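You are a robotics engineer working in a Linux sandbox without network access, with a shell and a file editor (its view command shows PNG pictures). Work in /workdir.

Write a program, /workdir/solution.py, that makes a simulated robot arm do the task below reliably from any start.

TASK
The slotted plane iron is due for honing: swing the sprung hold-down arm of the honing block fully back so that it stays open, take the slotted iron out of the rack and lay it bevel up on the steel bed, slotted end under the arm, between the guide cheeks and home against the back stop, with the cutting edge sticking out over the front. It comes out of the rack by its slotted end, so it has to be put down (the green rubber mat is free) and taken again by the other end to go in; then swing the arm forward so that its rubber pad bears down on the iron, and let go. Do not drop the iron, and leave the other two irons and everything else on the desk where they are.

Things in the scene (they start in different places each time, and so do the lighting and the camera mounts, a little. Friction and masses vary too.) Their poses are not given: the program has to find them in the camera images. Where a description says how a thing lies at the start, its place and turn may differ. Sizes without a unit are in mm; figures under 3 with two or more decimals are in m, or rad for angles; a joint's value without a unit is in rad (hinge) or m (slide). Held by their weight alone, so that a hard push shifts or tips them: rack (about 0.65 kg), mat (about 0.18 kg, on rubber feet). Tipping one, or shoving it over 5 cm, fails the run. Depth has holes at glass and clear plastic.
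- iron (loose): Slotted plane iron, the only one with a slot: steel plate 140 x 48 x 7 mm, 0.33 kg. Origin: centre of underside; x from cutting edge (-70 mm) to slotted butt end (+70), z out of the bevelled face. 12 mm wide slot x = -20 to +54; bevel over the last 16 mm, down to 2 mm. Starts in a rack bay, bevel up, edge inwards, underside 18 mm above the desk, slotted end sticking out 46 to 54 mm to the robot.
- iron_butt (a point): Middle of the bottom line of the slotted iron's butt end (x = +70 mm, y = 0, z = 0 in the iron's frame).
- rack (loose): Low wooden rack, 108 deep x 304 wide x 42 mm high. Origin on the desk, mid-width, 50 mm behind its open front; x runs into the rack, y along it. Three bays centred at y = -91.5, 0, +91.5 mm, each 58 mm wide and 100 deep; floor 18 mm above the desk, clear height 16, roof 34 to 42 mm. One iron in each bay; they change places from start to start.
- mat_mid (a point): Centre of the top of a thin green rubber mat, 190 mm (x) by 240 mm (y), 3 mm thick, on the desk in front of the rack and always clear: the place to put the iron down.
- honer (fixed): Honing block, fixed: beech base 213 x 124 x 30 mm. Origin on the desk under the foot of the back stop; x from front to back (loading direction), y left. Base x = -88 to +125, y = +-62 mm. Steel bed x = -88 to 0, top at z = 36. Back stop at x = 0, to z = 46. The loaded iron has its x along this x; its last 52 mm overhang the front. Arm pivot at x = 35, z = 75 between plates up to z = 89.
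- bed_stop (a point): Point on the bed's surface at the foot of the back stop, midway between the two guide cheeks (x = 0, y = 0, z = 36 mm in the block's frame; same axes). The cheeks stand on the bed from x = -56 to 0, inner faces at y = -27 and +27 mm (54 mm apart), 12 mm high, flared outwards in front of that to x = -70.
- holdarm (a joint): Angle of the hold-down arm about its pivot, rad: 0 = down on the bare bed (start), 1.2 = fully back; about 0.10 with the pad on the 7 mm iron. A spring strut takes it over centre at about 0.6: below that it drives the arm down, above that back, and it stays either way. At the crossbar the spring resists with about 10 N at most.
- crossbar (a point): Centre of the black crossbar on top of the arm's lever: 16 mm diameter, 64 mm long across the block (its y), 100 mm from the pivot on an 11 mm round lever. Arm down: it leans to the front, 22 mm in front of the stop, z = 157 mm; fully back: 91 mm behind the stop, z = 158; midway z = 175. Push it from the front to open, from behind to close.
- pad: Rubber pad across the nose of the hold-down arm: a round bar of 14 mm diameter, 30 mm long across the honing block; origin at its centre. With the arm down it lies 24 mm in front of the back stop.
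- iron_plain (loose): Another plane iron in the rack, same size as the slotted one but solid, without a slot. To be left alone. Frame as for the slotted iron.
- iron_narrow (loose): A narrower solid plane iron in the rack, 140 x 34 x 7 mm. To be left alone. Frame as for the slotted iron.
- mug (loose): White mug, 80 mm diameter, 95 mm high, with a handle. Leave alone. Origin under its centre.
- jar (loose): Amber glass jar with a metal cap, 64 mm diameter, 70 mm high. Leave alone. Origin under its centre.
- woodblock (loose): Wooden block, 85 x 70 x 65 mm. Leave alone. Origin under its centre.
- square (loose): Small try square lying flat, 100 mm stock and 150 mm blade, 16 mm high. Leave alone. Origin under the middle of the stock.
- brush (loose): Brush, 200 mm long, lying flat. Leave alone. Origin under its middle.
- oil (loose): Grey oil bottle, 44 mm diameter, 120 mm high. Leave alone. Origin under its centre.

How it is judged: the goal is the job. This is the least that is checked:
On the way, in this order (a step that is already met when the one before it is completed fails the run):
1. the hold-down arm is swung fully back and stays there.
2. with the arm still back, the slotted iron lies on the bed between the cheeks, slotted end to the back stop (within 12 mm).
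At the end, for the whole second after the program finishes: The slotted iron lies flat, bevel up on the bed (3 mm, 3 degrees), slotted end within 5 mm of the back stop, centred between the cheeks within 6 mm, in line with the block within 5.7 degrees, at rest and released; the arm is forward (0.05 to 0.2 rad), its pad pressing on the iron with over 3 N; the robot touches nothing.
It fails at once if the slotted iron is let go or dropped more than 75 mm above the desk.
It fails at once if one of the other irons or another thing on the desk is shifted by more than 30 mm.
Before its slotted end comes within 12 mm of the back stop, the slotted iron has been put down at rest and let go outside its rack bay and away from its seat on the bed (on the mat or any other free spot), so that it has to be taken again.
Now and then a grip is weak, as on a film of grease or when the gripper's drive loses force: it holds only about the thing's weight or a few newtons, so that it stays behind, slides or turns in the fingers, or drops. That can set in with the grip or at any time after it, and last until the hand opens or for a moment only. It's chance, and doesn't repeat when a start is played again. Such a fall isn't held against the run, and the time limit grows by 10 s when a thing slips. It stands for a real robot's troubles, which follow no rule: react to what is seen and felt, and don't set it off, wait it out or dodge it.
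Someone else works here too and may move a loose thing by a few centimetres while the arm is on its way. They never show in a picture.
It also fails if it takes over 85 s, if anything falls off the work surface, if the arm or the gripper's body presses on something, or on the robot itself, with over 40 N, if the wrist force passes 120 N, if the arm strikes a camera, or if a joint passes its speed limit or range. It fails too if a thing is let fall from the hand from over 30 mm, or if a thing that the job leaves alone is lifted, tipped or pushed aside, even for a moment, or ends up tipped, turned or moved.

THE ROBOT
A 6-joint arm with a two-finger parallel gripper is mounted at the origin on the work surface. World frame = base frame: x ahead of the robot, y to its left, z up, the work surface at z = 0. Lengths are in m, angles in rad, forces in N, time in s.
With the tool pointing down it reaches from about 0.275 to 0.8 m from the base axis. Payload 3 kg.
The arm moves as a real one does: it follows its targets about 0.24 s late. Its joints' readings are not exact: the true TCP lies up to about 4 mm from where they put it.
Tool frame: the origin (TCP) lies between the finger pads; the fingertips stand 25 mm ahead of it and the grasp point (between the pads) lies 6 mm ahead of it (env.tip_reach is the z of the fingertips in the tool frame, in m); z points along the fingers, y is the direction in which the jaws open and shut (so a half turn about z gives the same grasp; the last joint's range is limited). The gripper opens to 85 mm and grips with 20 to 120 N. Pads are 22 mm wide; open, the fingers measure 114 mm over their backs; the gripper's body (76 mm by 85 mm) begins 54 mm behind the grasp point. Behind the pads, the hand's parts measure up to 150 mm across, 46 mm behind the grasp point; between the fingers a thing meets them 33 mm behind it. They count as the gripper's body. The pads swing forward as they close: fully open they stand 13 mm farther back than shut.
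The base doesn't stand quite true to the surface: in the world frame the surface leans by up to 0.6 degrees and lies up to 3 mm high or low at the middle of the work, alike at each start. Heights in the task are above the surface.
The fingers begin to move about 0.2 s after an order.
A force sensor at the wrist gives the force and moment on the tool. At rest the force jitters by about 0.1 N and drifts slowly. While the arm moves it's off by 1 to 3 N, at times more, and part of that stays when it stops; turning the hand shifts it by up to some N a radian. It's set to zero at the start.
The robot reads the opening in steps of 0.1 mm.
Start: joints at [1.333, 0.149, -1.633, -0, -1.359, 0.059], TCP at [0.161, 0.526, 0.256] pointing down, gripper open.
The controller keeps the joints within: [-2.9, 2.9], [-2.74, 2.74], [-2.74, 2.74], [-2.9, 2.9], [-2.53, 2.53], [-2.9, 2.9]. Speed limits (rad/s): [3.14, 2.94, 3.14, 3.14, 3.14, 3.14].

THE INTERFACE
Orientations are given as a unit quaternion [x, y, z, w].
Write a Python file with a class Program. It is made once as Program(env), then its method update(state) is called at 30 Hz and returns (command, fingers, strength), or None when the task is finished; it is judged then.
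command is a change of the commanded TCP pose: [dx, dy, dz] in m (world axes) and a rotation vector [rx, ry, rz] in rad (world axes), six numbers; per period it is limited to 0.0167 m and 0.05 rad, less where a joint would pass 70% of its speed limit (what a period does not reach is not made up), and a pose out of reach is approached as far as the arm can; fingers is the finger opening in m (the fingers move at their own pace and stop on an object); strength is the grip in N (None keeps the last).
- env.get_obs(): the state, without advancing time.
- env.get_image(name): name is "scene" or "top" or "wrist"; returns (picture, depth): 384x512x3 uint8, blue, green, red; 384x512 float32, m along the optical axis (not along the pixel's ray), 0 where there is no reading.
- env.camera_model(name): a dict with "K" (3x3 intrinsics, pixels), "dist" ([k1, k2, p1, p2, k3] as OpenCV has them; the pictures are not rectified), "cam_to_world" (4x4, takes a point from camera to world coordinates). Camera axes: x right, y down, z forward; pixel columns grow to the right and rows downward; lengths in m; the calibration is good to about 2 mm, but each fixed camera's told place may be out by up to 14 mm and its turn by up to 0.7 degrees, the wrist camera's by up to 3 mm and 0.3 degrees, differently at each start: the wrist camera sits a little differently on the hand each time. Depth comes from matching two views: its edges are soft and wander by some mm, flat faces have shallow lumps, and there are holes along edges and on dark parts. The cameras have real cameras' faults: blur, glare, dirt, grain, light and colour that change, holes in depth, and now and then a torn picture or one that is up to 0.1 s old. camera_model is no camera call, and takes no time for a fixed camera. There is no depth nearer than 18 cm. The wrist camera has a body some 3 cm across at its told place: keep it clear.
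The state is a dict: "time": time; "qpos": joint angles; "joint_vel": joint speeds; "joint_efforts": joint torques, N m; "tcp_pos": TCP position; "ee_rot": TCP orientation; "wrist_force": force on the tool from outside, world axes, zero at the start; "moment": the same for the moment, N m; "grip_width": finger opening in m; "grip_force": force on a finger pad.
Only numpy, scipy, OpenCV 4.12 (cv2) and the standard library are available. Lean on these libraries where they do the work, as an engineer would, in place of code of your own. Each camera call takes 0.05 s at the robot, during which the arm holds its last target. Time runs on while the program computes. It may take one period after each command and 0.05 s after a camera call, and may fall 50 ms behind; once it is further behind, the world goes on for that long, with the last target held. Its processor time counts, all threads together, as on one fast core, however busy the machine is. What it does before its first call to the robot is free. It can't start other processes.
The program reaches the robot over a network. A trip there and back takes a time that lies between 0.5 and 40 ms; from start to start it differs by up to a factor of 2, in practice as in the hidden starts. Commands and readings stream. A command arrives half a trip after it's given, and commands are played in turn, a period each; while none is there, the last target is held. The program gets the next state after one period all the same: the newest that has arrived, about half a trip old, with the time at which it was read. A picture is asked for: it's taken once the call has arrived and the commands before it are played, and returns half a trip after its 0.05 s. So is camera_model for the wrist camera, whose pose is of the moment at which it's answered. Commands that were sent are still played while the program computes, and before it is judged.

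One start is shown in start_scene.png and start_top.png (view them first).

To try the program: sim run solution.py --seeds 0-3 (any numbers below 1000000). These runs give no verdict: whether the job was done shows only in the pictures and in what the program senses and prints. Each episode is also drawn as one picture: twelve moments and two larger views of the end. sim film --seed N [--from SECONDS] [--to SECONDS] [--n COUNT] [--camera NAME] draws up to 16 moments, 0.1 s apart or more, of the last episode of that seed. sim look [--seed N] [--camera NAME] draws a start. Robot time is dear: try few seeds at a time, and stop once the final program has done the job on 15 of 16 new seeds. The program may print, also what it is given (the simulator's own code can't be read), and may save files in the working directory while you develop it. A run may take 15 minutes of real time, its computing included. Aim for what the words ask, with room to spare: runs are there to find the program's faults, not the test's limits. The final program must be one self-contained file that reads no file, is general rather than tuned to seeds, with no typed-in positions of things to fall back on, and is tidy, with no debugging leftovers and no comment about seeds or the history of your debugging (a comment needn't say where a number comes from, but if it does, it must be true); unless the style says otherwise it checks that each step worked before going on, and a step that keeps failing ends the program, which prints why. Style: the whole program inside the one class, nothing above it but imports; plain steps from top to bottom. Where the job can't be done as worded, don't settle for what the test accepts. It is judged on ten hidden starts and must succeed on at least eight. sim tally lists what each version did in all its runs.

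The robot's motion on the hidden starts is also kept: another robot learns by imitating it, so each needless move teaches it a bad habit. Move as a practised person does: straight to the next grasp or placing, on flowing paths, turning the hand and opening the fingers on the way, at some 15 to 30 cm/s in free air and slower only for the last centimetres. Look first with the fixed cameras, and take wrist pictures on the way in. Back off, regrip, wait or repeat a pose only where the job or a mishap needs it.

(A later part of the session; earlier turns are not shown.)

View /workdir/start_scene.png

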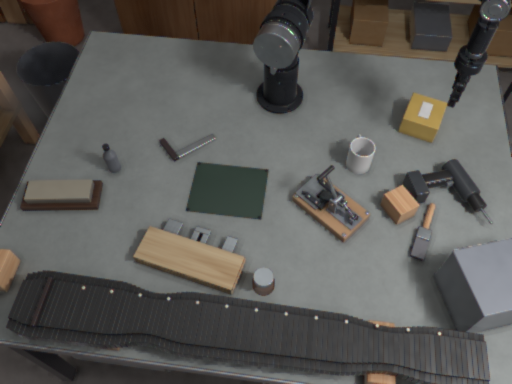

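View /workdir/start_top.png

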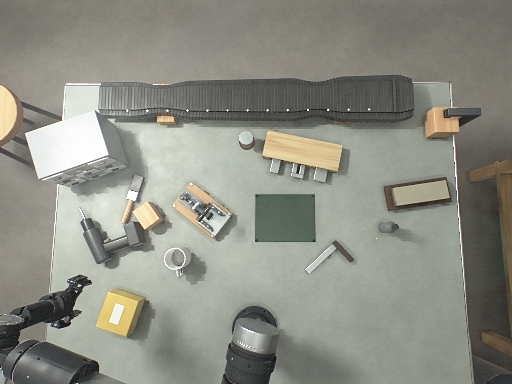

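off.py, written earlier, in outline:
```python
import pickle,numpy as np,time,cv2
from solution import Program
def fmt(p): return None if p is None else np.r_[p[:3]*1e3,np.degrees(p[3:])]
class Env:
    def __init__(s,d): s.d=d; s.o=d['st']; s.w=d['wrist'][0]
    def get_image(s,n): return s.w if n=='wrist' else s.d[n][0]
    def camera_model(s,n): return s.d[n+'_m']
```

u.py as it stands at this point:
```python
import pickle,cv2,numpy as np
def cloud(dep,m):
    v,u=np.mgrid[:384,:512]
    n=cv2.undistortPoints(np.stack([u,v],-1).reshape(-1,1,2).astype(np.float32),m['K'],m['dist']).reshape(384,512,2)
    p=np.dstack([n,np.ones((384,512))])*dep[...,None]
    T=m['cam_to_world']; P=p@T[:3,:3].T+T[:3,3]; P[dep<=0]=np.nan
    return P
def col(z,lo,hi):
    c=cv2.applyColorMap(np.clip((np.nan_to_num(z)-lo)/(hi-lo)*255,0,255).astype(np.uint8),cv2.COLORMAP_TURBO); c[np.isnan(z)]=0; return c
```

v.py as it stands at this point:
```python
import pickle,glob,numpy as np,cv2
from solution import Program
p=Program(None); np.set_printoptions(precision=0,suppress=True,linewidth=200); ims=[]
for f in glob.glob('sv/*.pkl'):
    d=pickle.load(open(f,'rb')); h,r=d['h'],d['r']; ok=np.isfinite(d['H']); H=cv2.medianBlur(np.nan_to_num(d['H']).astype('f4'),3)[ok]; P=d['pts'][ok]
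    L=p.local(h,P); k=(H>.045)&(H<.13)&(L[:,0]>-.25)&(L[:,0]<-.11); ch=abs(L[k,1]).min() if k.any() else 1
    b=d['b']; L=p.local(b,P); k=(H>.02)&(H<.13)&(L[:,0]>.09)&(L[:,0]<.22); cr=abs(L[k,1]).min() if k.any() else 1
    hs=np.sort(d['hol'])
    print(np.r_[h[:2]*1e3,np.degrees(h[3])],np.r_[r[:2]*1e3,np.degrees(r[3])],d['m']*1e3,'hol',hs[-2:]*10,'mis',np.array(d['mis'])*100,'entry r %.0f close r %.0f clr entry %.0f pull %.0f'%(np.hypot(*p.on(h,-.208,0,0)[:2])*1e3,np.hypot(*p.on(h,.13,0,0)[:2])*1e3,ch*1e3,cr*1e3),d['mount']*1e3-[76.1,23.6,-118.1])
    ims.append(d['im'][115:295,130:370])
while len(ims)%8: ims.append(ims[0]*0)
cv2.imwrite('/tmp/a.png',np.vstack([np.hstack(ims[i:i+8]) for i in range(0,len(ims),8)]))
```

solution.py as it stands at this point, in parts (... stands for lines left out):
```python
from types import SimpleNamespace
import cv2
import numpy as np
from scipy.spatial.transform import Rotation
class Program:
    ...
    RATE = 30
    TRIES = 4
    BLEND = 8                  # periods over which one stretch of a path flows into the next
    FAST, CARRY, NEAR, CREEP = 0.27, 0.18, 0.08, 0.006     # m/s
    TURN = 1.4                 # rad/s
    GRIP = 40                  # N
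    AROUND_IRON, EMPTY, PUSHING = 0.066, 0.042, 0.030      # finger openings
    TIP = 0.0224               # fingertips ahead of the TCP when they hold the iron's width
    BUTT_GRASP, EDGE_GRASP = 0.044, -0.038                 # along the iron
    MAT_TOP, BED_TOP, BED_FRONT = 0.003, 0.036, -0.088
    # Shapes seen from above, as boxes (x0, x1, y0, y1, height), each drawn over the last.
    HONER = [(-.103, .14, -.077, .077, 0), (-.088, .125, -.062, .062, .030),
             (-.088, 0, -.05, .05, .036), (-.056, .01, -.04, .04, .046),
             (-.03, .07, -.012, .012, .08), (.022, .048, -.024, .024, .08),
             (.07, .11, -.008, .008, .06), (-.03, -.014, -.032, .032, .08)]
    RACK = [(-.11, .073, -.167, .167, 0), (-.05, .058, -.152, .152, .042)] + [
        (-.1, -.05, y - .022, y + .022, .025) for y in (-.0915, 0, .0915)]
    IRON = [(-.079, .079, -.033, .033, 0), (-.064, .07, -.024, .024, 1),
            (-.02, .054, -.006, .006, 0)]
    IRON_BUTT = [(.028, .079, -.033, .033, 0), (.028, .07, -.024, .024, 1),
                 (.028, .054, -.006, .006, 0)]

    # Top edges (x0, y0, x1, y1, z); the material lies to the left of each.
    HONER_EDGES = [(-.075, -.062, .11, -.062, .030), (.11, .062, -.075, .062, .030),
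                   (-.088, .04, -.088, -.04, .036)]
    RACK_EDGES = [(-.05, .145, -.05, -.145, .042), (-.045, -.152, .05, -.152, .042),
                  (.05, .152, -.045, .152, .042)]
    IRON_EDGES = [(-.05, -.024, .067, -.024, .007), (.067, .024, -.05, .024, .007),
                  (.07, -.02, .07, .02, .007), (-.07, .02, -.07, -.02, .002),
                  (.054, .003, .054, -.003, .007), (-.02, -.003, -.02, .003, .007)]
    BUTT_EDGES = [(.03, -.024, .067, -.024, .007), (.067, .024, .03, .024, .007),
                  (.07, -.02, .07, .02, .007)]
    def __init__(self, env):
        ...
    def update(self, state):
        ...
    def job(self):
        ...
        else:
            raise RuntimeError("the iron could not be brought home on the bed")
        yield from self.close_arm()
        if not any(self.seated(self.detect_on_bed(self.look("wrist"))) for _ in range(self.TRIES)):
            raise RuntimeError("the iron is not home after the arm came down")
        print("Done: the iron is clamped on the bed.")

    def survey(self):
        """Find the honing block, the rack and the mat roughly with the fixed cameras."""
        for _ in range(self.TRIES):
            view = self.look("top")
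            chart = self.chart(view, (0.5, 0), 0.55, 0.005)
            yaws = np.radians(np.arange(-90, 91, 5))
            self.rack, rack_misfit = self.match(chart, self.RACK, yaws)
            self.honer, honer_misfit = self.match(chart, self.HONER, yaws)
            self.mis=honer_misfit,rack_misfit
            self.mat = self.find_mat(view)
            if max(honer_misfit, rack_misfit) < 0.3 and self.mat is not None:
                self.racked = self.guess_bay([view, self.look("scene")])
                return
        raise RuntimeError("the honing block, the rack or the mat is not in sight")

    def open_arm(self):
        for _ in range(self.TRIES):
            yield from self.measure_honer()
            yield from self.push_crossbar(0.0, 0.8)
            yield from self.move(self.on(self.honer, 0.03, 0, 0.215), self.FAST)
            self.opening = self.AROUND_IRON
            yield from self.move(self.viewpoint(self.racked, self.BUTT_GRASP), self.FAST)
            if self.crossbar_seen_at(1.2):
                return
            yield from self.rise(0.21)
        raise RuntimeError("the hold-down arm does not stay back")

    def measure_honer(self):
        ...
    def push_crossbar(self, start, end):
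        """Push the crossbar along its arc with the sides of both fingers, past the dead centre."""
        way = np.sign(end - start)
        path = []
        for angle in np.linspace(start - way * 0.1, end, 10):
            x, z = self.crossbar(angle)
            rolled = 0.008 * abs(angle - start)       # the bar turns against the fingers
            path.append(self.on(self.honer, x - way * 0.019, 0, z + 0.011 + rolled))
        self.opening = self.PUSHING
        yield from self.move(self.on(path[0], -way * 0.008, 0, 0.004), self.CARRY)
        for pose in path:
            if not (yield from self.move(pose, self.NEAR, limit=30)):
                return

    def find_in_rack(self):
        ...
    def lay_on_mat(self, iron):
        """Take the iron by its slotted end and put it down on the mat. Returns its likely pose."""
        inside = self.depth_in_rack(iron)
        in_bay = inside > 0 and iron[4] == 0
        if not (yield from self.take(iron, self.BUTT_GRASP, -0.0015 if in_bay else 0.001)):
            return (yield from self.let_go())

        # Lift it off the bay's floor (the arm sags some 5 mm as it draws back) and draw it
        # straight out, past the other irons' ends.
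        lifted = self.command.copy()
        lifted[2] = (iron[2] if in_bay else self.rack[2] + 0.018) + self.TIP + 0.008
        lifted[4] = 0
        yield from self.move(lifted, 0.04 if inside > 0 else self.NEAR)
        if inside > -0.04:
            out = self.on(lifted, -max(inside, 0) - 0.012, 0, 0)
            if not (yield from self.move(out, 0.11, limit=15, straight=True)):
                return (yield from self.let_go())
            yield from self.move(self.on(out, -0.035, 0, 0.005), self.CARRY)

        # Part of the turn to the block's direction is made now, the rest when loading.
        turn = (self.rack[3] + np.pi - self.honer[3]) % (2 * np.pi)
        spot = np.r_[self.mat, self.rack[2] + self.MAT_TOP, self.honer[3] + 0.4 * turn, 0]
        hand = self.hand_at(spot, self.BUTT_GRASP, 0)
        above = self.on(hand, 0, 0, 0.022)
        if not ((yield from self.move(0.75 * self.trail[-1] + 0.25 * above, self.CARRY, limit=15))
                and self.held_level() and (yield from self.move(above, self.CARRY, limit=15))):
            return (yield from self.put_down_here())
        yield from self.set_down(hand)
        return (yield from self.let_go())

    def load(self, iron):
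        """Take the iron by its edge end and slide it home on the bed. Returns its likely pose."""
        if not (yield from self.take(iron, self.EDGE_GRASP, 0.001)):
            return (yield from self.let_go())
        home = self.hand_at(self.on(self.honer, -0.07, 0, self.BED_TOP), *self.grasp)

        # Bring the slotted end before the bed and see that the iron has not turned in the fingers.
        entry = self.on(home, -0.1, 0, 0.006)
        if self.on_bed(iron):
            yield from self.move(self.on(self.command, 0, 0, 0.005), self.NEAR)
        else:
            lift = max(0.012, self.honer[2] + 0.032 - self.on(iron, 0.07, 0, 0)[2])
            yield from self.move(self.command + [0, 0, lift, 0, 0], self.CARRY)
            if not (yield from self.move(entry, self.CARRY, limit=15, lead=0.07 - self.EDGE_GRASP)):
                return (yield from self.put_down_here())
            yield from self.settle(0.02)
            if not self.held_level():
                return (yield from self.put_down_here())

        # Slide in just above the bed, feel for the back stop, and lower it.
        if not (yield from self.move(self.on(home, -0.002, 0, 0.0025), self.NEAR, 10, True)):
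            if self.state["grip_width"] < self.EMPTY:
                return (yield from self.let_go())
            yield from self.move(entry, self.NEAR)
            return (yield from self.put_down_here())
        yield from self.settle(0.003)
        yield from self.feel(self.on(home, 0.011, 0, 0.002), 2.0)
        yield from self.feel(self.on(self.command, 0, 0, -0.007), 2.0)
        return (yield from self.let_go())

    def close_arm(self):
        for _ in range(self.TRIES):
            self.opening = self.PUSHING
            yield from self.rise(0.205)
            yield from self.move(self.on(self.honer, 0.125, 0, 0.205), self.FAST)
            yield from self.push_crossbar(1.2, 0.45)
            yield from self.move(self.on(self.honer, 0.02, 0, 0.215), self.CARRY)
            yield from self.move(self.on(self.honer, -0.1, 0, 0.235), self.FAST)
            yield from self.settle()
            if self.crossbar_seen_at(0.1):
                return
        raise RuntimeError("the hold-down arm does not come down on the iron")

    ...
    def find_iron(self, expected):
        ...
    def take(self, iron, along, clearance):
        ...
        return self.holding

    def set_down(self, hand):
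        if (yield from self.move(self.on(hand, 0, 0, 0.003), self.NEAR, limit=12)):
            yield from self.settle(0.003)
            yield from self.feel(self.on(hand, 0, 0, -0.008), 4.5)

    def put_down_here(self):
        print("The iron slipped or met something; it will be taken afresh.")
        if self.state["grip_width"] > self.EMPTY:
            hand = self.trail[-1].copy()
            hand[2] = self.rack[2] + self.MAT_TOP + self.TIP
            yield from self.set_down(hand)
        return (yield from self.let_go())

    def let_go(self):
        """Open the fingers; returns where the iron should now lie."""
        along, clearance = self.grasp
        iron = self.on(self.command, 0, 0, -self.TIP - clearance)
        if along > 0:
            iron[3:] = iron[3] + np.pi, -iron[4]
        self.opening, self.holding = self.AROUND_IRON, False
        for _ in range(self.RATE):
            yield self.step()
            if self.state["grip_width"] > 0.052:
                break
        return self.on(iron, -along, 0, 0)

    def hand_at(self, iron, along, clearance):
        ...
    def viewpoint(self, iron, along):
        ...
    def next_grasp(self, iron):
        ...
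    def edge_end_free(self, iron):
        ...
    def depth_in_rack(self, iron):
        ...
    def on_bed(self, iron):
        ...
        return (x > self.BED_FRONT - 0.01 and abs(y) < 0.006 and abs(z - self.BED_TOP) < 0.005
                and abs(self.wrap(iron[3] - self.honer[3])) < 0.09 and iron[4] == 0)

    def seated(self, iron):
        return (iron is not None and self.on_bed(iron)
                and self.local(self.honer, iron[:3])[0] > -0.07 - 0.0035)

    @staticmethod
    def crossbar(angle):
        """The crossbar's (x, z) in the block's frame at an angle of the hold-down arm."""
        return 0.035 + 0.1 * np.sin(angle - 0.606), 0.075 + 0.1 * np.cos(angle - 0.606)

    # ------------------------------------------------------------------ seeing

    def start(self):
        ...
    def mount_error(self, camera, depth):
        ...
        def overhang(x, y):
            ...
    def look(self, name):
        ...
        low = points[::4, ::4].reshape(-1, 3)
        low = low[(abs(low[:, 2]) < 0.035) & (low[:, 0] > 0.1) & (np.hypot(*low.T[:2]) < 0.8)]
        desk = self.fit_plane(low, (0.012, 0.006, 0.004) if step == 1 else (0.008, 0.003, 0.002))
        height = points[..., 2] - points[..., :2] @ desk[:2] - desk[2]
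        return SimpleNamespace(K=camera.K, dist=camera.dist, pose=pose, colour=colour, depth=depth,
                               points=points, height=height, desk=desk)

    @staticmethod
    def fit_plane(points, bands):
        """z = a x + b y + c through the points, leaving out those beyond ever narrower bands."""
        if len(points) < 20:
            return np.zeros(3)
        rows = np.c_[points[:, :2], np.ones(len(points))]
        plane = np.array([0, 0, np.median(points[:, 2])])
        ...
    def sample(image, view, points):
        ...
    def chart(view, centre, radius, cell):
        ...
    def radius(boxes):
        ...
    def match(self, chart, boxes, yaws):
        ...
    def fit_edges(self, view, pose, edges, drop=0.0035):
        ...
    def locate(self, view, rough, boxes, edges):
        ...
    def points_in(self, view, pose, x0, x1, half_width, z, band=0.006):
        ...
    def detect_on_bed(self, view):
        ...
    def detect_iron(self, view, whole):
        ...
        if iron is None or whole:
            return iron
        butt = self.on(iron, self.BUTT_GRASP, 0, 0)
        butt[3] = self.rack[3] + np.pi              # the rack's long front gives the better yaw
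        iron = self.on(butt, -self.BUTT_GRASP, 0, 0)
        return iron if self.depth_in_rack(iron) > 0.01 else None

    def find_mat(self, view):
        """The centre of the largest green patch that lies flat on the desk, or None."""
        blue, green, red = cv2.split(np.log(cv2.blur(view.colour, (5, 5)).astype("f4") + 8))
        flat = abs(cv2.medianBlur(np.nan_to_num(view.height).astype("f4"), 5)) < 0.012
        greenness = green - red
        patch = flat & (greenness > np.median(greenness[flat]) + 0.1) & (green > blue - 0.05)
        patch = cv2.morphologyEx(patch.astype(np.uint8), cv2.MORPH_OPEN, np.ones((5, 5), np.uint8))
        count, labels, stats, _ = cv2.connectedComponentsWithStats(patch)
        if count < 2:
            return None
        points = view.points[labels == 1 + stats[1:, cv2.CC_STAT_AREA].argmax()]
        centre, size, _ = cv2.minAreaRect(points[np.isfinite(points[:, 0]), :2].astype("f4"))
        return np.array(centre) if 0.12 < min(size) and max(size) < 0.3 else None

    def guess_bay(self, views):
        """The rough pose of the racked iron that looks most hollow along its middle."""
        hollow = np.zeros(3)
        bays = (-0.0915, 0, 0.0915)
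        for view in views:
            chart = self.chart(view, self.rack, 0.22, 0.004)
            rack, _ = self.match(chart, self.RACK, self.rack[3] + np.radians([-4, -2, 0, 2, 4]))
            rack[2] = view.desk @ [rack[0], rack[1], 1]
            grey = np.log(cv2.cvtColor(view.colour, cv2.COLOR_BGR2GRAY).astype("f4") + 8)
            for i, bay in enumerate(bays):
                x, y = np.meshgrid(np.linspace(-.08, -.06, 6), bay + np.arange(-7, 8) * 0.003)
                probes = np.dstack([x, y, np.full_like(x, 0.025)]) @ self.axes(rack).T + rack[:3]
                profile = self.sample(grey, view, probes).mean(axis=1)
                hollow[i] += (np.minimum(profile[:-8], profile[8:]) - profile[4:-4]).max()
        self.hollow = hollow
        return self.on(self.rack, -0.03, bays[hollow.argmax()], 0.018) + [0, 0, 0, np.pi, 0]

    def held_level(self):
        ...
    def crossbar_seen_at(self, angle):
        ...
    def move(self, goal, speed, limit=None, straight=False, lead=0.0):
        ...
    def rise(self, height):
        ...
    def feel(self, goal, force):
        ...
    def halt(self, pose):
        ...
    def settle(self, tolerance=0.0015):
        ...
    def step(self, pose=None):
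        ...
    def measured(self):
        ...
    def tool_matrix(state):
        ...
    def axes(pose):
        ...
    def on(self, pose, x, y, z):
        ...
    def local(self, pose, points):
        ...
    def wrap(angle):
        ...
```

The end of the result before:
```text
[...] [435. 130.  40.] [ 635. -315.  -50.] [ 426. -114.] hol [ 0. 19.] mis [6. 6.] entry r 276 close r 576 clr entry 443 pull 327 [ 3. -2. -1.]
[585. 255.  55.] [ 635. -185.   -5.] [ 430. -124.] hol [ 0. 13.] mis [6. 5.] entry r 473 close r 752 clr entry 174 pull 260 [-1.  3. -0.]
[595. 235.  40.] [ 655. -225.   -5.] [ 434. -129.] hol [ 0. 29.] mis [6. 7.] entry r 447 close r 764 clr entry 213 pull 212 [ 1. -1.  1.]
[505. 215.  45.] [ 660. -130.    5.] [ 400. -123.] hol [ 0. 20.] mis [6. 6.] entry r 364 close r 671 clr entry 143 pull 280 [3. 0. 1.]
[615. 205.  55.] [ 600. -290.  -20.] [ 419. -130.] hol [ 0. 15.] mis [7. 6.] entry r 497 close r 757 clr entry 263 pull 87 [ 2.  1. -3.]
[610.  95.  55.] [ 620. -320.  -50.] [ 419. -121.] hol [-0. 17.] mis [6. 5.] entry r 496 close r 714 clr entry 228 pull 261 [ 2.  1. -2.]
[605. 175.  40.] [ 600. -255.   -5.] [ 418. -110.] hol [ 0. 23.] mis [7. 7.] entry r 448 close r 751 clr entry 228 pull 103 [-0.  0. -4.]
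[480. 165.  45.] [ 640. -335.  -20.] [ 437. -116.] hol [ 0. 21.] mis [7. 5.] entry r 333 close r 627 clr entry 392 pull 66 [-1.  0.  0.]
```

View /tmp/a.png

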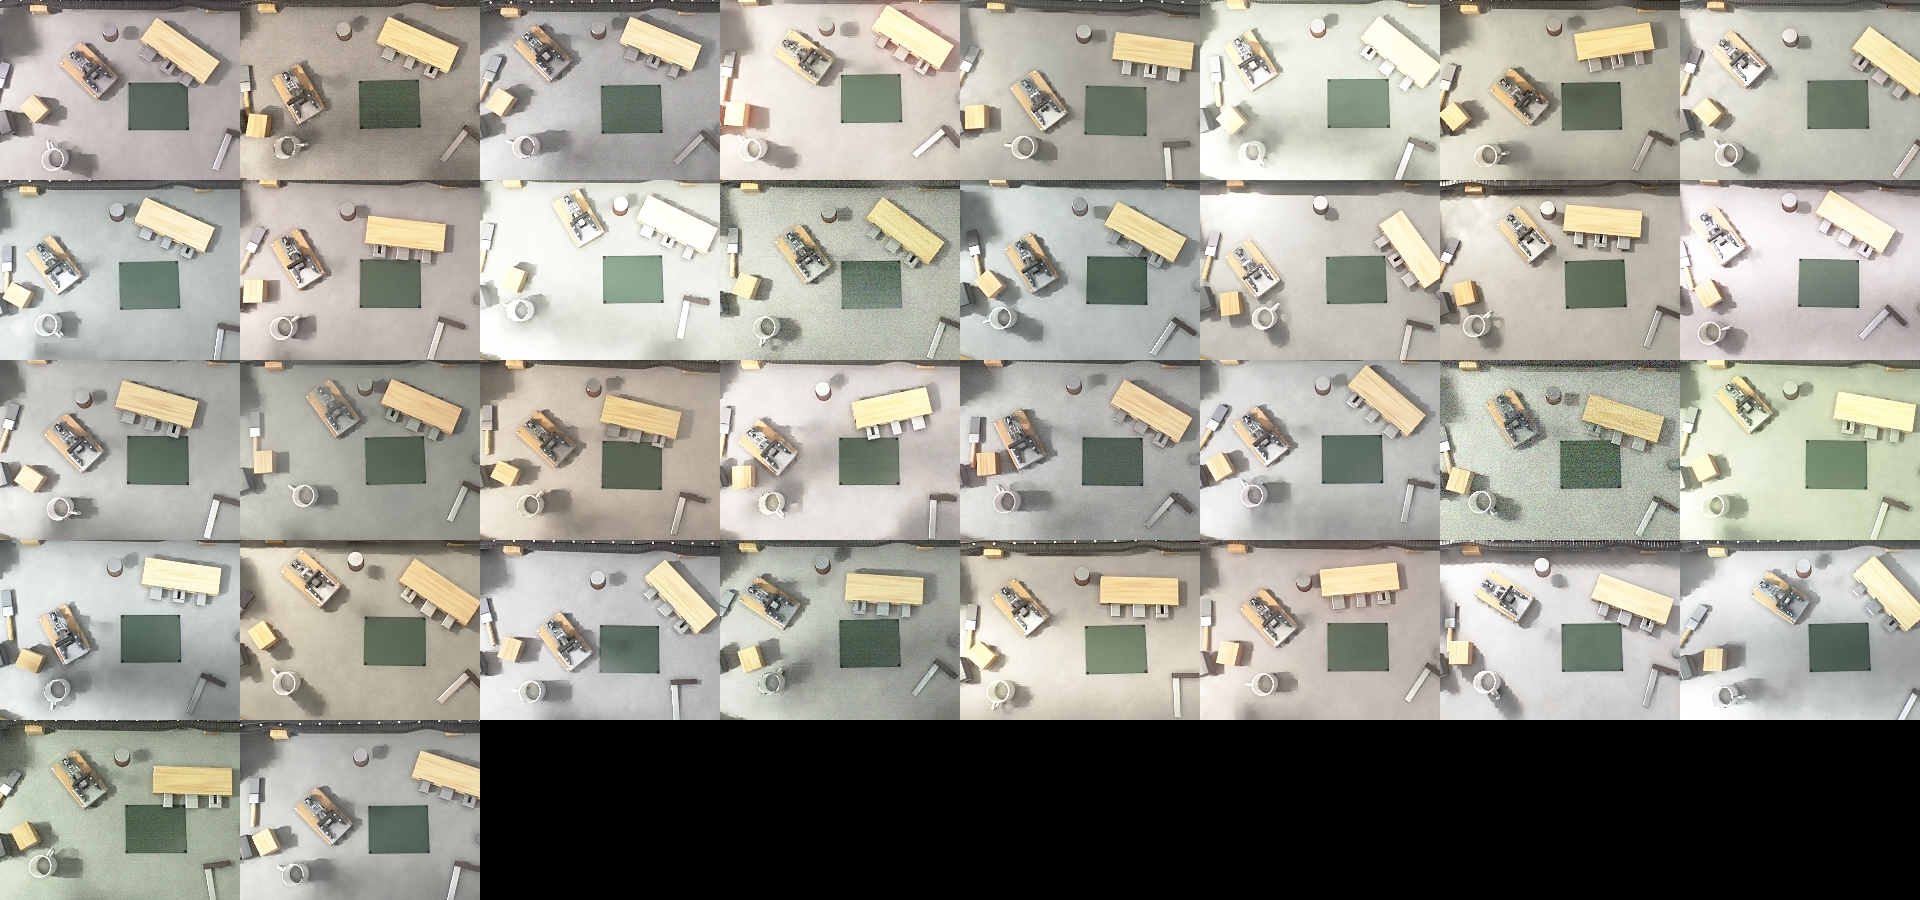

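```bash
cd /workdir; rm -r sv; mkdir sv; cat > svy.py <<'E'
import pickle
class Program:
    def __init__(s,e): s.e=e
    def update(s,st):
        d={'st':st}
        for n in ['wrist','top','scene']: d[n+'_m']=s.e.camera_model(n); d[n]=[s.e.get_image(n)]
        t='%d'%(d['top_m']['cam_to_world'][0,3]*1e7); pickle.dump(d,open(f'sv/{t}.pkl','wb')); print('ID',t)
E
sim run svy.py --seeds 100-139 | awk '/^seed/{s=$2} /ID/{sub(":","",s); system("mv sv/"$2".pkl sv/s"s".pkl")}'; cat > v.py <<'E'
from off import *
import glob
ims=[]
for f in sorted(glob.glob('sv/*.pkl')):
    d=pickle.load(open(f,'rb')); p=Program(Env(d)); p.state=d['st']; p.start()
    try: p.survey(); print(f,fmt(p.honer)[[0,1,3]],fmt(p.rack)[[0,1,3]],p.hollow*10)
    except RuntimeError: print(f,'FAIL',p.mis,p.mat,fmt(p.honer),fmt(p.rack)); ims.append(d['top'][0][0])
while len(ims)%3: ims.append(ims[0]*0)
cv2.imwrite('/tmp/a.png',np.vstack([np.hstack(ims[i:i+3]) for i in range(0,len(ims),3)]))
E
python3 v.py
```

View /tmp/a.png

```text
sv/s100.pkl [450. 205.  30.] [ 650. -255.  -25.] [31.2  0.2  0.1]
sv/s101.pkl [475. 190.  45.] [ 635. -115.  -15.] [30.9  0.2  0.2]
sv/s102.pkl [515. 255.  40.] [ 675. -215.  -25.] [21.1 -0.3 -0. ]
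sv/s103.pkl [580. 150.  55.] [ 660. -260.  -35.] [ 5.  -0.2  1. ]
sv/s104.pkl [490. 240.  30.] [ 600. -170.   -5.] [-0.   0.1 23.8]
sv/s105.pkl [660. 250.  40.] [ 640. -250.  -10.] [-0.1  0.  21.3]
sv/s106.pkl [620. 140.  40.] [ 670. -165.   -5.] [ 0.1 32.8 -0.2]
sv/s107.pkl [470. 250.  50.] [ 630. -230.   10.] [ 0.1  0.1 21.6]
sv/s108.pkl [440. 155.  40.] [ 655. -270.   -5.] [ 0.1 27.4  0.1]
sv/s109.pkl [585. 285.  40.] [ 660. -240.  -30.] [15.   3.6  4. ]
sv/s110.pkl [505. 215.  45.] [ 660. -130.    5.] [16.2  0.4  0.1]
sv/s111.pkl [455. 130.  45.] [ 675. -235.   10.] [ 0.1 12.5  0.1]
sv/s112.pkl [495. 250.  30.] [ 625. -255.  -30.] [15.8  0.   0.2]
sv/s113.pkl [565. 145.  45.] [ 655. -200.  -35.] [-0.1 22.8  0.3]
sv/s114.pkl [640. 180.  50.] [ 600. -305.  -35.] [0.6 0.2 3.2]
sv/s115.pkl FAIL (0.062334317713975906, 0.05654771998524666) None [460. 180.   0.  45.   0.] [ 570. -300.    0.  -55.    0.]
sv/s116.pkl FAIL (0.07027854025363922, 0.06420250982046127) None [470. 215.   0.  30.   0.] [ 605. -290.    0.  -45.    0.]
sv/s117.pkl [605. 175.  40.] [ 600. -255.   -5.] [22.9  0.1  0.4]
sv/s118.pkl FAIL (0.06545212864875793, 0.050108425319194794) None [450. 230.   0.  30.   0.] [ 560. -320.    0.  -40.    0.]
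sv/s119.pkl [580. 305.  35.] [ 620. -265.  -40.] [-0.6 -0.  20.5]
sv/s120.pkl [535. 125.  35.] [ 635. -270.  -40.] [30.9  0.4 -0.3]
sv/s121.pkl [630. 205.  40.] [ 665. -255.  -25.] [-0.  17.4  0.3]
sv/s122.pkl [610. 105.  35.] [ 615. -235.  -25.] [ 0.2  0.1 22.5]
sv/s123.pkl FAIL (0.07046855986118317, 0.054141078144311905) None [600. 135.   0.  35.   0.] [ 580. -295.    0.  -40.    0.]
sv/s124.pkl [620. 255.  45.] [ 610. -335.  -40.] [ 2.3 -0.1 20.6]
sv/s125.pkl FAIL (0.07207895070314407, 0.054612986743450165) None [645.  75.   0.  45.   0.] [ 590. -240.    0.    0.    0.]
sv/s126.pkl [660.  85.  30.] [ 640. -300.  -30.] [-0.4 20.6 -0.1]
sv/s127.pkl FAIL (0.05874175950884819, 0.058103613555431366) None [590. 160.   0.  55.   0.] [ 645. -250.    0.  -25.    0.]
sv/s128.pkl [425. 210.  30.] [ 670. -240.   -5.] [ 0.  23.9  0.4]
sv/s129.pkl [610.  95.  55.] [ 620. -320.  -50.] [16.4 -0.1 -0.5]
sv/s130.pkl [435. 130.  40.] [ 635. -315.  -50.] [19.1  0.1 -0.2]
sv/s131.pkl [465. 205.  35.] [ 605. -230.  -30.] [13.4  0.3  0.2]
sv/s132.pkl [595. 235.  40.] [ 655. -225.   -5.] [28.6 -0.  -0.1]
sv/s133.pkl [480. 165.  45.] [ 640. -335.  -20.] [19.4  0.1  0.1]
sv/s134.pkl [590. 165.  30.] [ 595. -265.  -20.] [ 0.5 -0.3 15.8]
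sv/s135.pkl [615. 205.  55.] [ 600. -290.  -20.] [15.2  0.1  0.3]
sv/s136.pkl [515. 235.  40.] [ 665. -240.  -40.] [-0.1 -0.3 24.7]
sv/s137.pkl [450. 285.  40.] [ 530. -330.  -55.] [ 0.1 18.9  0.3]
sv/s138.pkl [585. 255.  55.] [ 635. -185.   -5.] [-0.3  0.1 13.3]
sv/s139.pkl [520. 200.  50.] [ 625. -160.  -10.] [13.8 -0.2  0.1]
```

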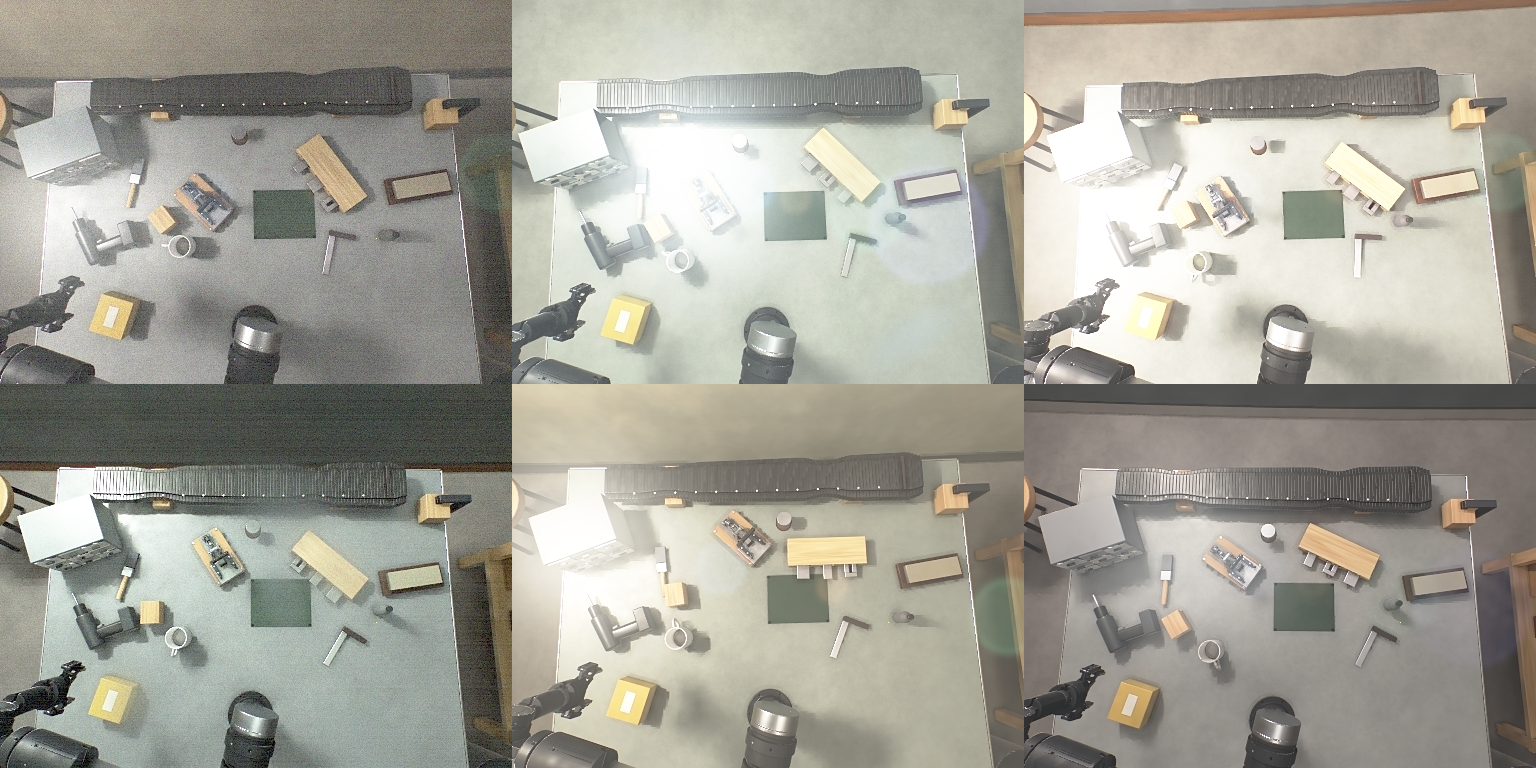

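```bash
cd /workdir; python3 - <<'E'
s=open('solution.py').read()
def rep(a,b,new):
    global s
    i=s.index(a); j=s.index(b,i); s=s[:i]+new+s[j:]
s=s.replace("    IRON = [(-.079","    MAT = [(-.115, .115, -.14, .14, 0), (-.095, .095, -.12, .12, 1)]\n    IRON = [(-.079")
rep("    def survey","    def open_arm",'''    def survey(self):
        """Find the honing block, the rack and the mat roughly with the fixed cameras."""
        for _ in range(self.TRIES):
            views = [self.look("top"), self.look("scene")]
            for view in views:
                chart = self.chart(view, (0.5, 0), 0.58, 0.005)
                yaws = np.radians(np.arange(-90, 91, 5))
                self.rack, rack_misfit = self.match(chart, self.RACK, yaws)
                self.honer, honer_misfit = self.match(chart, self.HONER, yaws)
                self.mat, mat_misfit = self.match(self.dark_flats(view, chart), self.MAT, yaws[::3])
                self.mis=honer_misfit,rack_misfit,mat_misfit
                if max(honer_misfit, rack_misfit) < 0.2 and mat_misfit < 0.4:
                    self.racked = self.guess_bay(views)
                    self.run_up = self.room_before_bed(chart)
                    return
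        raise RuntimeError("the honing block, the rack or the mat is not in sight")

''')
rep("    def find_mat","    def guess_bay",'''    def dark_flats(self, view, chart):
        """A chart of the low places that are darker in red than the desk around them."""
        places = np.indices(chart.values.shape).transpose(1, 2, 0) * chart.cell + chart.corner
        points = np.dstack([places, places @ view.desk[:2] + view.desk[2]])
        red = np.nan_to_num(self.sample(view.colour[..., 2].astype("f4"), view, points))
        red = cv2.blur(red, (3, 3)).astype(np.uint8)
        shade = np.log((cv2.medianBlur(red, 91) + 8.0) / (red + 8.0))
        dark = np.clip(shade / 0.15 - 0.5, 0, 1) * (chart.values < 0.014)
        return SimpleNamespace(**{**vars(chart), "values": dark.astype("f4")})

    def room_before_bed(self, chart):
        """How far from home the iron can begin its slide, with the hand clear of tall things and
        of the robot's own base."""
        tall = np.argwhere(chart.values > 0.04) * chart.cell + chart.corner
        x, y, _ = self.local(self.honer, np.c_[tall, np.zeros(len(tall))]).T
        hand = self.EDGE_GRASP - 0.07
        for run_up in np.arange(0.1, 0.019, -0.008):
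            blocked = (x < hand) & (x > hand - run_up - 0.05) & (abs(y) < 0.085)
            reach = np.hypot(*self.on(self.honer, hand - run_up, 0, 0)[:2])
            if blocked.sum() < 3 and reach > 0.275:
                break
        return run_up

''')
s=s.replace("spot = np.r_[self.mat, self.rack","spot = np.r_[self.mat[:2], self.rack")
s=s.replace("self.on(out, -0.035, 0, 0.005)","self.on(out, -0.035, 0, 0.012)").replace("above = self.on(hand, 0, 0, 0.022)","above = self.on(hand, 0, 0, 0.03)")
s=s.replace('''            path.append(self.on(self.honer, x - way * 0.019, 0, z + 0.011 + rolled))
''','''            path.append(self.reaching(x - way * 0.019, z + 0.011 + rolled))
''')
s=s.replace("yield from self.move(self.on(self.honer, 0.125, 0, 0.205), self.FAST)","yield from self.move(self.reaching(0.125, 0.205), self.FAST)")
s=s.replace('''    @staticmethod
    def crossbar(angle)''','''    def reaching(self, x, z):
        """A hand pose over the block's middle line, tilted outwards near the end of the reach."""
        hand = self.on(self.honer, x, 0, z)
        hand[4] = max(0, np.hypot(*hand[:2]) - 0.77) / 0.29
        return hand

    @staticmethod
    def crossbar(angle)''')
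rep("        # Bring the slotted end before","        yield from self.settle(0.003)\n        yield from self.feel(self.on(home, 0.011",'''        # Bring the slotted end before the cheeks or, where room is short, down between them.
        from_above = self.run_up < 0.08
        entry = self.on(home, -self.run_up, 0, 0.021 if from_above else 0.006)
        aside = entry if self.run_up > 0.099 else (entry + self.hand_at(
            np.r_[self.mat[:2], self.BED_TOP, self.honer[3], 0], *self.grasp)) / 2
        if self.on_bed(iron):
            yield from self.move(self.on(self.command, 0, 0, 0.005), self.NEAR)
        else:
            butt_height = entry[2] - self.TIP - 0.01 - self.on(iron, 0.07, 0, 0)[2]
            yield from self.move(self.command + [0, 0, max(0.012, butt_height), 0, 0], self.CARRY)
            if not (yield from self.move(entry, self.CARRY, limit=15, lead=0.07 - self.EDGE_GRASP)):
                return (yield from self.put_down_here())
            yield from self.settle(0.002 if from_above else 0.02)
            if not self.held_level():
                return (yield from self.put_down_here(by_way_of=[aside]))
            if from_above and not (yield from self.move(self.on(entry, 0, 0, -0.016), 0.04, 6)):
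                return (yield from self.put_down_here(by_way_of=[entry, aside]))

        # Slide in just above the bed, feel for the back stop, and lower it.
        if not (yield from self.move(self.on(home, -0.002, 0, 0.0025), self.NEAR, 10, True)):
            return (yield from self.put_down_here(by_way_of=[entry, aside]))
''')
rep("    def put_down_here","    def let_go",'''    def put_down(self, by_way_of=()):
        """After a mishap: lay the iron down, if it is still in the hand, to take it afresh."""
        print("The iron slipped or met something; it will be taken afresh.")
        if self.state["grip_width"] > self.EMPTY:
            for pose in by_way_of:
                yield from self.move(pose, 0.12, limit=15)
            hand = self.trail[-1].copy()
            hand[2] = self.rack[2] + self.MAT_TOP + self.TIP
            yield from self.set_down(hand)
        return (yield from self.let_go())

''')
s=s.replace("put_down_here(","put_down(")
open('solution.py','w').write(s)
E
sed -i 's/put_down_here/put_down/' wrap.txt
cat > v.py <<'E'
from off import *
import glob
from u import col
ims=[]
for f in sorted(glob.glob('sv/*.pkl'))+sorted(glob.glob('data/*')):
    d=pickle.load(open(f,'rb')); p=Program(Env(d)); p.state=d['st']; p.start(); t=time.process_time()
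    p.survey(); t=time.process_time()-t
    v=p.look('scene'); c=p.chart(v,(.5,0),.58,.005); m,mm=p.match(p.dark_flats(v,c),p.MAT,np.radians(np.arange(-90,91,15)))
    v=p.look('top'); c=p.chart(v,(.5,0),.58,.005); ok=np.isfinite(v.height); H=cv2.medianBlur(np.nan_to_num(v.height).astype('f4'),3)[ok]; L=p.local(p.racked,v.points[ok]); k=(H>.055)&(H<.2)&(L[:,0]>0.02)&(L[:,0]<.21)&(abs(L[:,1])<.11)
    print(f,fmt(p.mat)[[0,1,3]],fmt(m)[[0,1,3]],np.array(p.mis+(mm,))*100,round(p.run_up,3),round(t,2), '' if not k.any() else np.r_[L[k][abs(L[k,1]).argmin(),:2],H[k][abs(L[k,1]).argmin()]]*1e3)
E
OMP_NUM_THREADS=1 python3 v.py
```

```text
sv/s100.pkl [ 420. -140.    0.] [ 430. -120.    0.] [ 7.5  5.7 12.1 11.8] 0.02 0.15 
sv/s101.pkl [ 425. -125.    0.] [ 430. -125.    0.] [ 6.7  5.5 10.9  9.6] 0.1 0.15 
sv/s102.pkl [ 435. -110.    0.] [ 420. -120.    0.] [ 7.7  5.1  8.9 10.9] 0.1 0.14 
sv/s103.pkl [ 425. -100.    0.] [ 415. -140.    0.] [ 6.7  6.1 10.9 12.1] 0.1 0.14 
sv/s104.pkl [ 410. -115.    0.] [ 420. -125.    0.] [ 7.3  5.7 11.1 11.1] 0.1 0.14 
sv/s105.pkl [ 440. -100.    0.] [ 410. -125.    0.] [ 7.2  4.8 10.7 11.8] 0.1 0.14 
sv/s106.pkl [ 425. -135.    0.] [ 425. -125.    0.] [ 6.5  6.1 11.2  7.8] 0.1 0.15 
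sv/s107.pkl [ 420. -135.    0.] [ 430. -130.    0.] [ 7.   6.4 12.8 13. ] 0.1 0.15 
sv/s108.pkl [ 425. -130.    0.] [ 405. -125.    0.] [ 6.3  5.3  8.5 11.3] 0.1 0.15 
sv/s109.pkl [ 415. -135.    0.] [ 425. -105.    0.] [ 7.8  5.1 11.3 11. ] 0.1 0.15 
sv/s110.pkl [ 400. -120.    0.] [ 430. -115.    0.] [ 6.3  5.7 11.3  9.6] 0.1 0.15 
sv/s111.pkl [ 425. -140.    0.] [ 420. -125.    0.] [ 6.   6.2  8.4 10.3] 0.1 0.15 
sv/s112.pkl [ 425. -110.    0.] [ 435. -130.    0.] [ 7.   5.4 10.   9.2] 0.1 0.15 
sv/s113.pkl [ 435. -110.    0.] [ 415. -120.    0.] [ 6.5  5.9 11.6 11. ] 0.1 0.14 
sv/s114.pkl [ 410. -140.    0.] [ 415. -105.    0.] [ 7.9  6.4 13.5 11.1] 0.1 0.15 
sv/s115.pkl [ 415. -120.    0.] [ 430. -140.    0.] [ 6.2  5.7  8.3 10.9] 0.1 0.15 
sv/s116.pkl [ 415. -110.    0.] [ 420. -125.    0.] [ 7.   6.4  3.2 10.9] 0.1 0.15 
sv/s117.pkl [ 415. -110.    0.] [ 400. -120.    0.] [ 6.5  6.5 11.1 12.2] 0.1 0.14 [134.7 104.8  58.9]
sv/s118.pkl [ 420. -120.    0.] [ 410. -125.    0.] [ 6.5  5.  10.  11.5] 0.1 0.14 [25.8 99.  70.3]
sv/s119.pkl [ 425. -105.    0.] [ 405. -130.    0.] [7.1 6.2 9.3 8. ] 0.1 0.14 
sv/s120.pkl [ 430. -140.    0.] [ 425. -130.    0.] [ 6.7  5.5  9.  12. ] 0.1 0.15 
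sv/s121.pkl [ 415. -130.    0.] [ 420. -105.    0.] [7.5 6.5 7.9 8.4] 0.1 0.15 
sv/s122.pkl [ 405. -125.    0.] [ 425. -110.    0.] [7.8 6.  8.6 8.6] 0.1 0.15 
sv/s123.pkl [ 430. -110.    0.] [ 415. -115.    0.] [ 7.   5.4 11.   8.6] 0.1 0.14 
sv/s124.pkl [ 450. -120.    0.] [ 425. -100.    0.] [ 7.2  6.7  9.7 13.1] 0.1 0.15 
sv/s125.pkl [ 410. -120.    0.] [ 420. -130.    0.] [ 7.2  5.5  8.2 11.8] 0.02 0.15 
sv/s126.pkl [ 430. -125.    0.] [ 430. -100.    0.] [6.9 7.  7.  6.9] 0.1 0.14 
sv/s127.pkl [ 430. -110.    0.] [ 405. -120.    0.] [5.9 5.8 7.6 3.9] 0.1 0.15 
sv/s128.pkl [ 430. -125.    0.] [ 420. -105.    0.] [ 5.9  6.  12.5  8.8] 0.02 0.14 
sv/s129.pkl [ 415. -125.    0.] [ 425. -140.    0.] [ 5.9  5.1 13.1  9.3] 0.1 0.14 
sv/s130.pkl [ 425. -120.    0.] [ 410. -125.    0.] [ 6.4  5.7  9.9 10.3] 0.1 0.15 
sv/s131.pkl [ 415. -120.    0.] [ 425. -110.    0.] [ 7.9  5.4 13.8 12.3] 0.1 0.14 
sv/s132.pkl [ 435. -130.    0.] [ 425. -125.    0.] [ 5.9  6.7  9.7 10.5] 0.1 0.14 
sv/s133.pkl [ 435. -115.    0.] [ 445. -115.    0.] [6.7 4.9 9.  9.3] 0.1 0.15 [173.5  65.1  76.8]
sv/s134.pkl [ 415. -130.    0.] [ 400. -115.    0.] [ 6.8  5.4 12.3 13.3] 0.1 0.14 
sv/s135.pkl [ 415. -125.    0.] [ 425. -105.    0.] [ 6.8  5.7 11.3 12.7] 0.1 0.14 
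sv/s136.pkl [ 435. -105.    0.] [ 430. -135.    0.] [6.5 6.6 8.4 9. ] 0.1 0.14 [  84.4 -107.2   58. ]
sv/s137.pkl [ 410. -110.    0.] [ 405. -125.    0.] [ 6.7  6.8 11.   2.7] 0.02 0.14 
sv/s138.pkl [ 425. -130.    0.] [ 410. -120.    0.] [ 6.2  5.  13.6 12. ] 0.1 0.14 
sv/s139.pkl [ 435. -130.    0.] [ 420. -115.    0.] [ 6.2  5.7 12.1 10.5] 0.1 0.14 
data/s0.pkl [ 430. -120.    0.] [ 415. -115.    0.] [7.4 5.4 8.4 7.6] 0.1 0.14 
data/s1.pkl [ 425. -130.    0.] [ 425. -120.    0.] [ 6.3  5.9 10.5 11. ] 0.1 0.14 
data/s2.pkl [ 420. -120.    0.] [ 410. -125.    0.] [ 8.1  6.5 11.5 10.1] 0.1 0.15 
data/s3.pkl [ 430. -115.    0.] [ 415. -100.    0.] [ 7.4  5.5 12.  11.1] 0.1 0.14 
data/s4.pkl [ 415. -100.    0.] [ 430. -115.    0.] [7.4 5.5 7.6 6. ] 0.1 0.15 [  20.1 -105.8   58.6]
data/s5.pkl [ 420. -115.    0.] [ 420. -130.    0.] [ 6.7  6.1 11.1 11.1] 0.1 0.15 
data/s6.pkl [ 425. -125.    0.] [ 440. -120.    0.] [ 7.3  6.8 10.2  9.6] 0.1 0.15 
data/s7.pkl [ 425. -120.    0.] [ 410. -105.    0.] [ 7.3  6.1 10.2  8.8] 0.1 0.15
```

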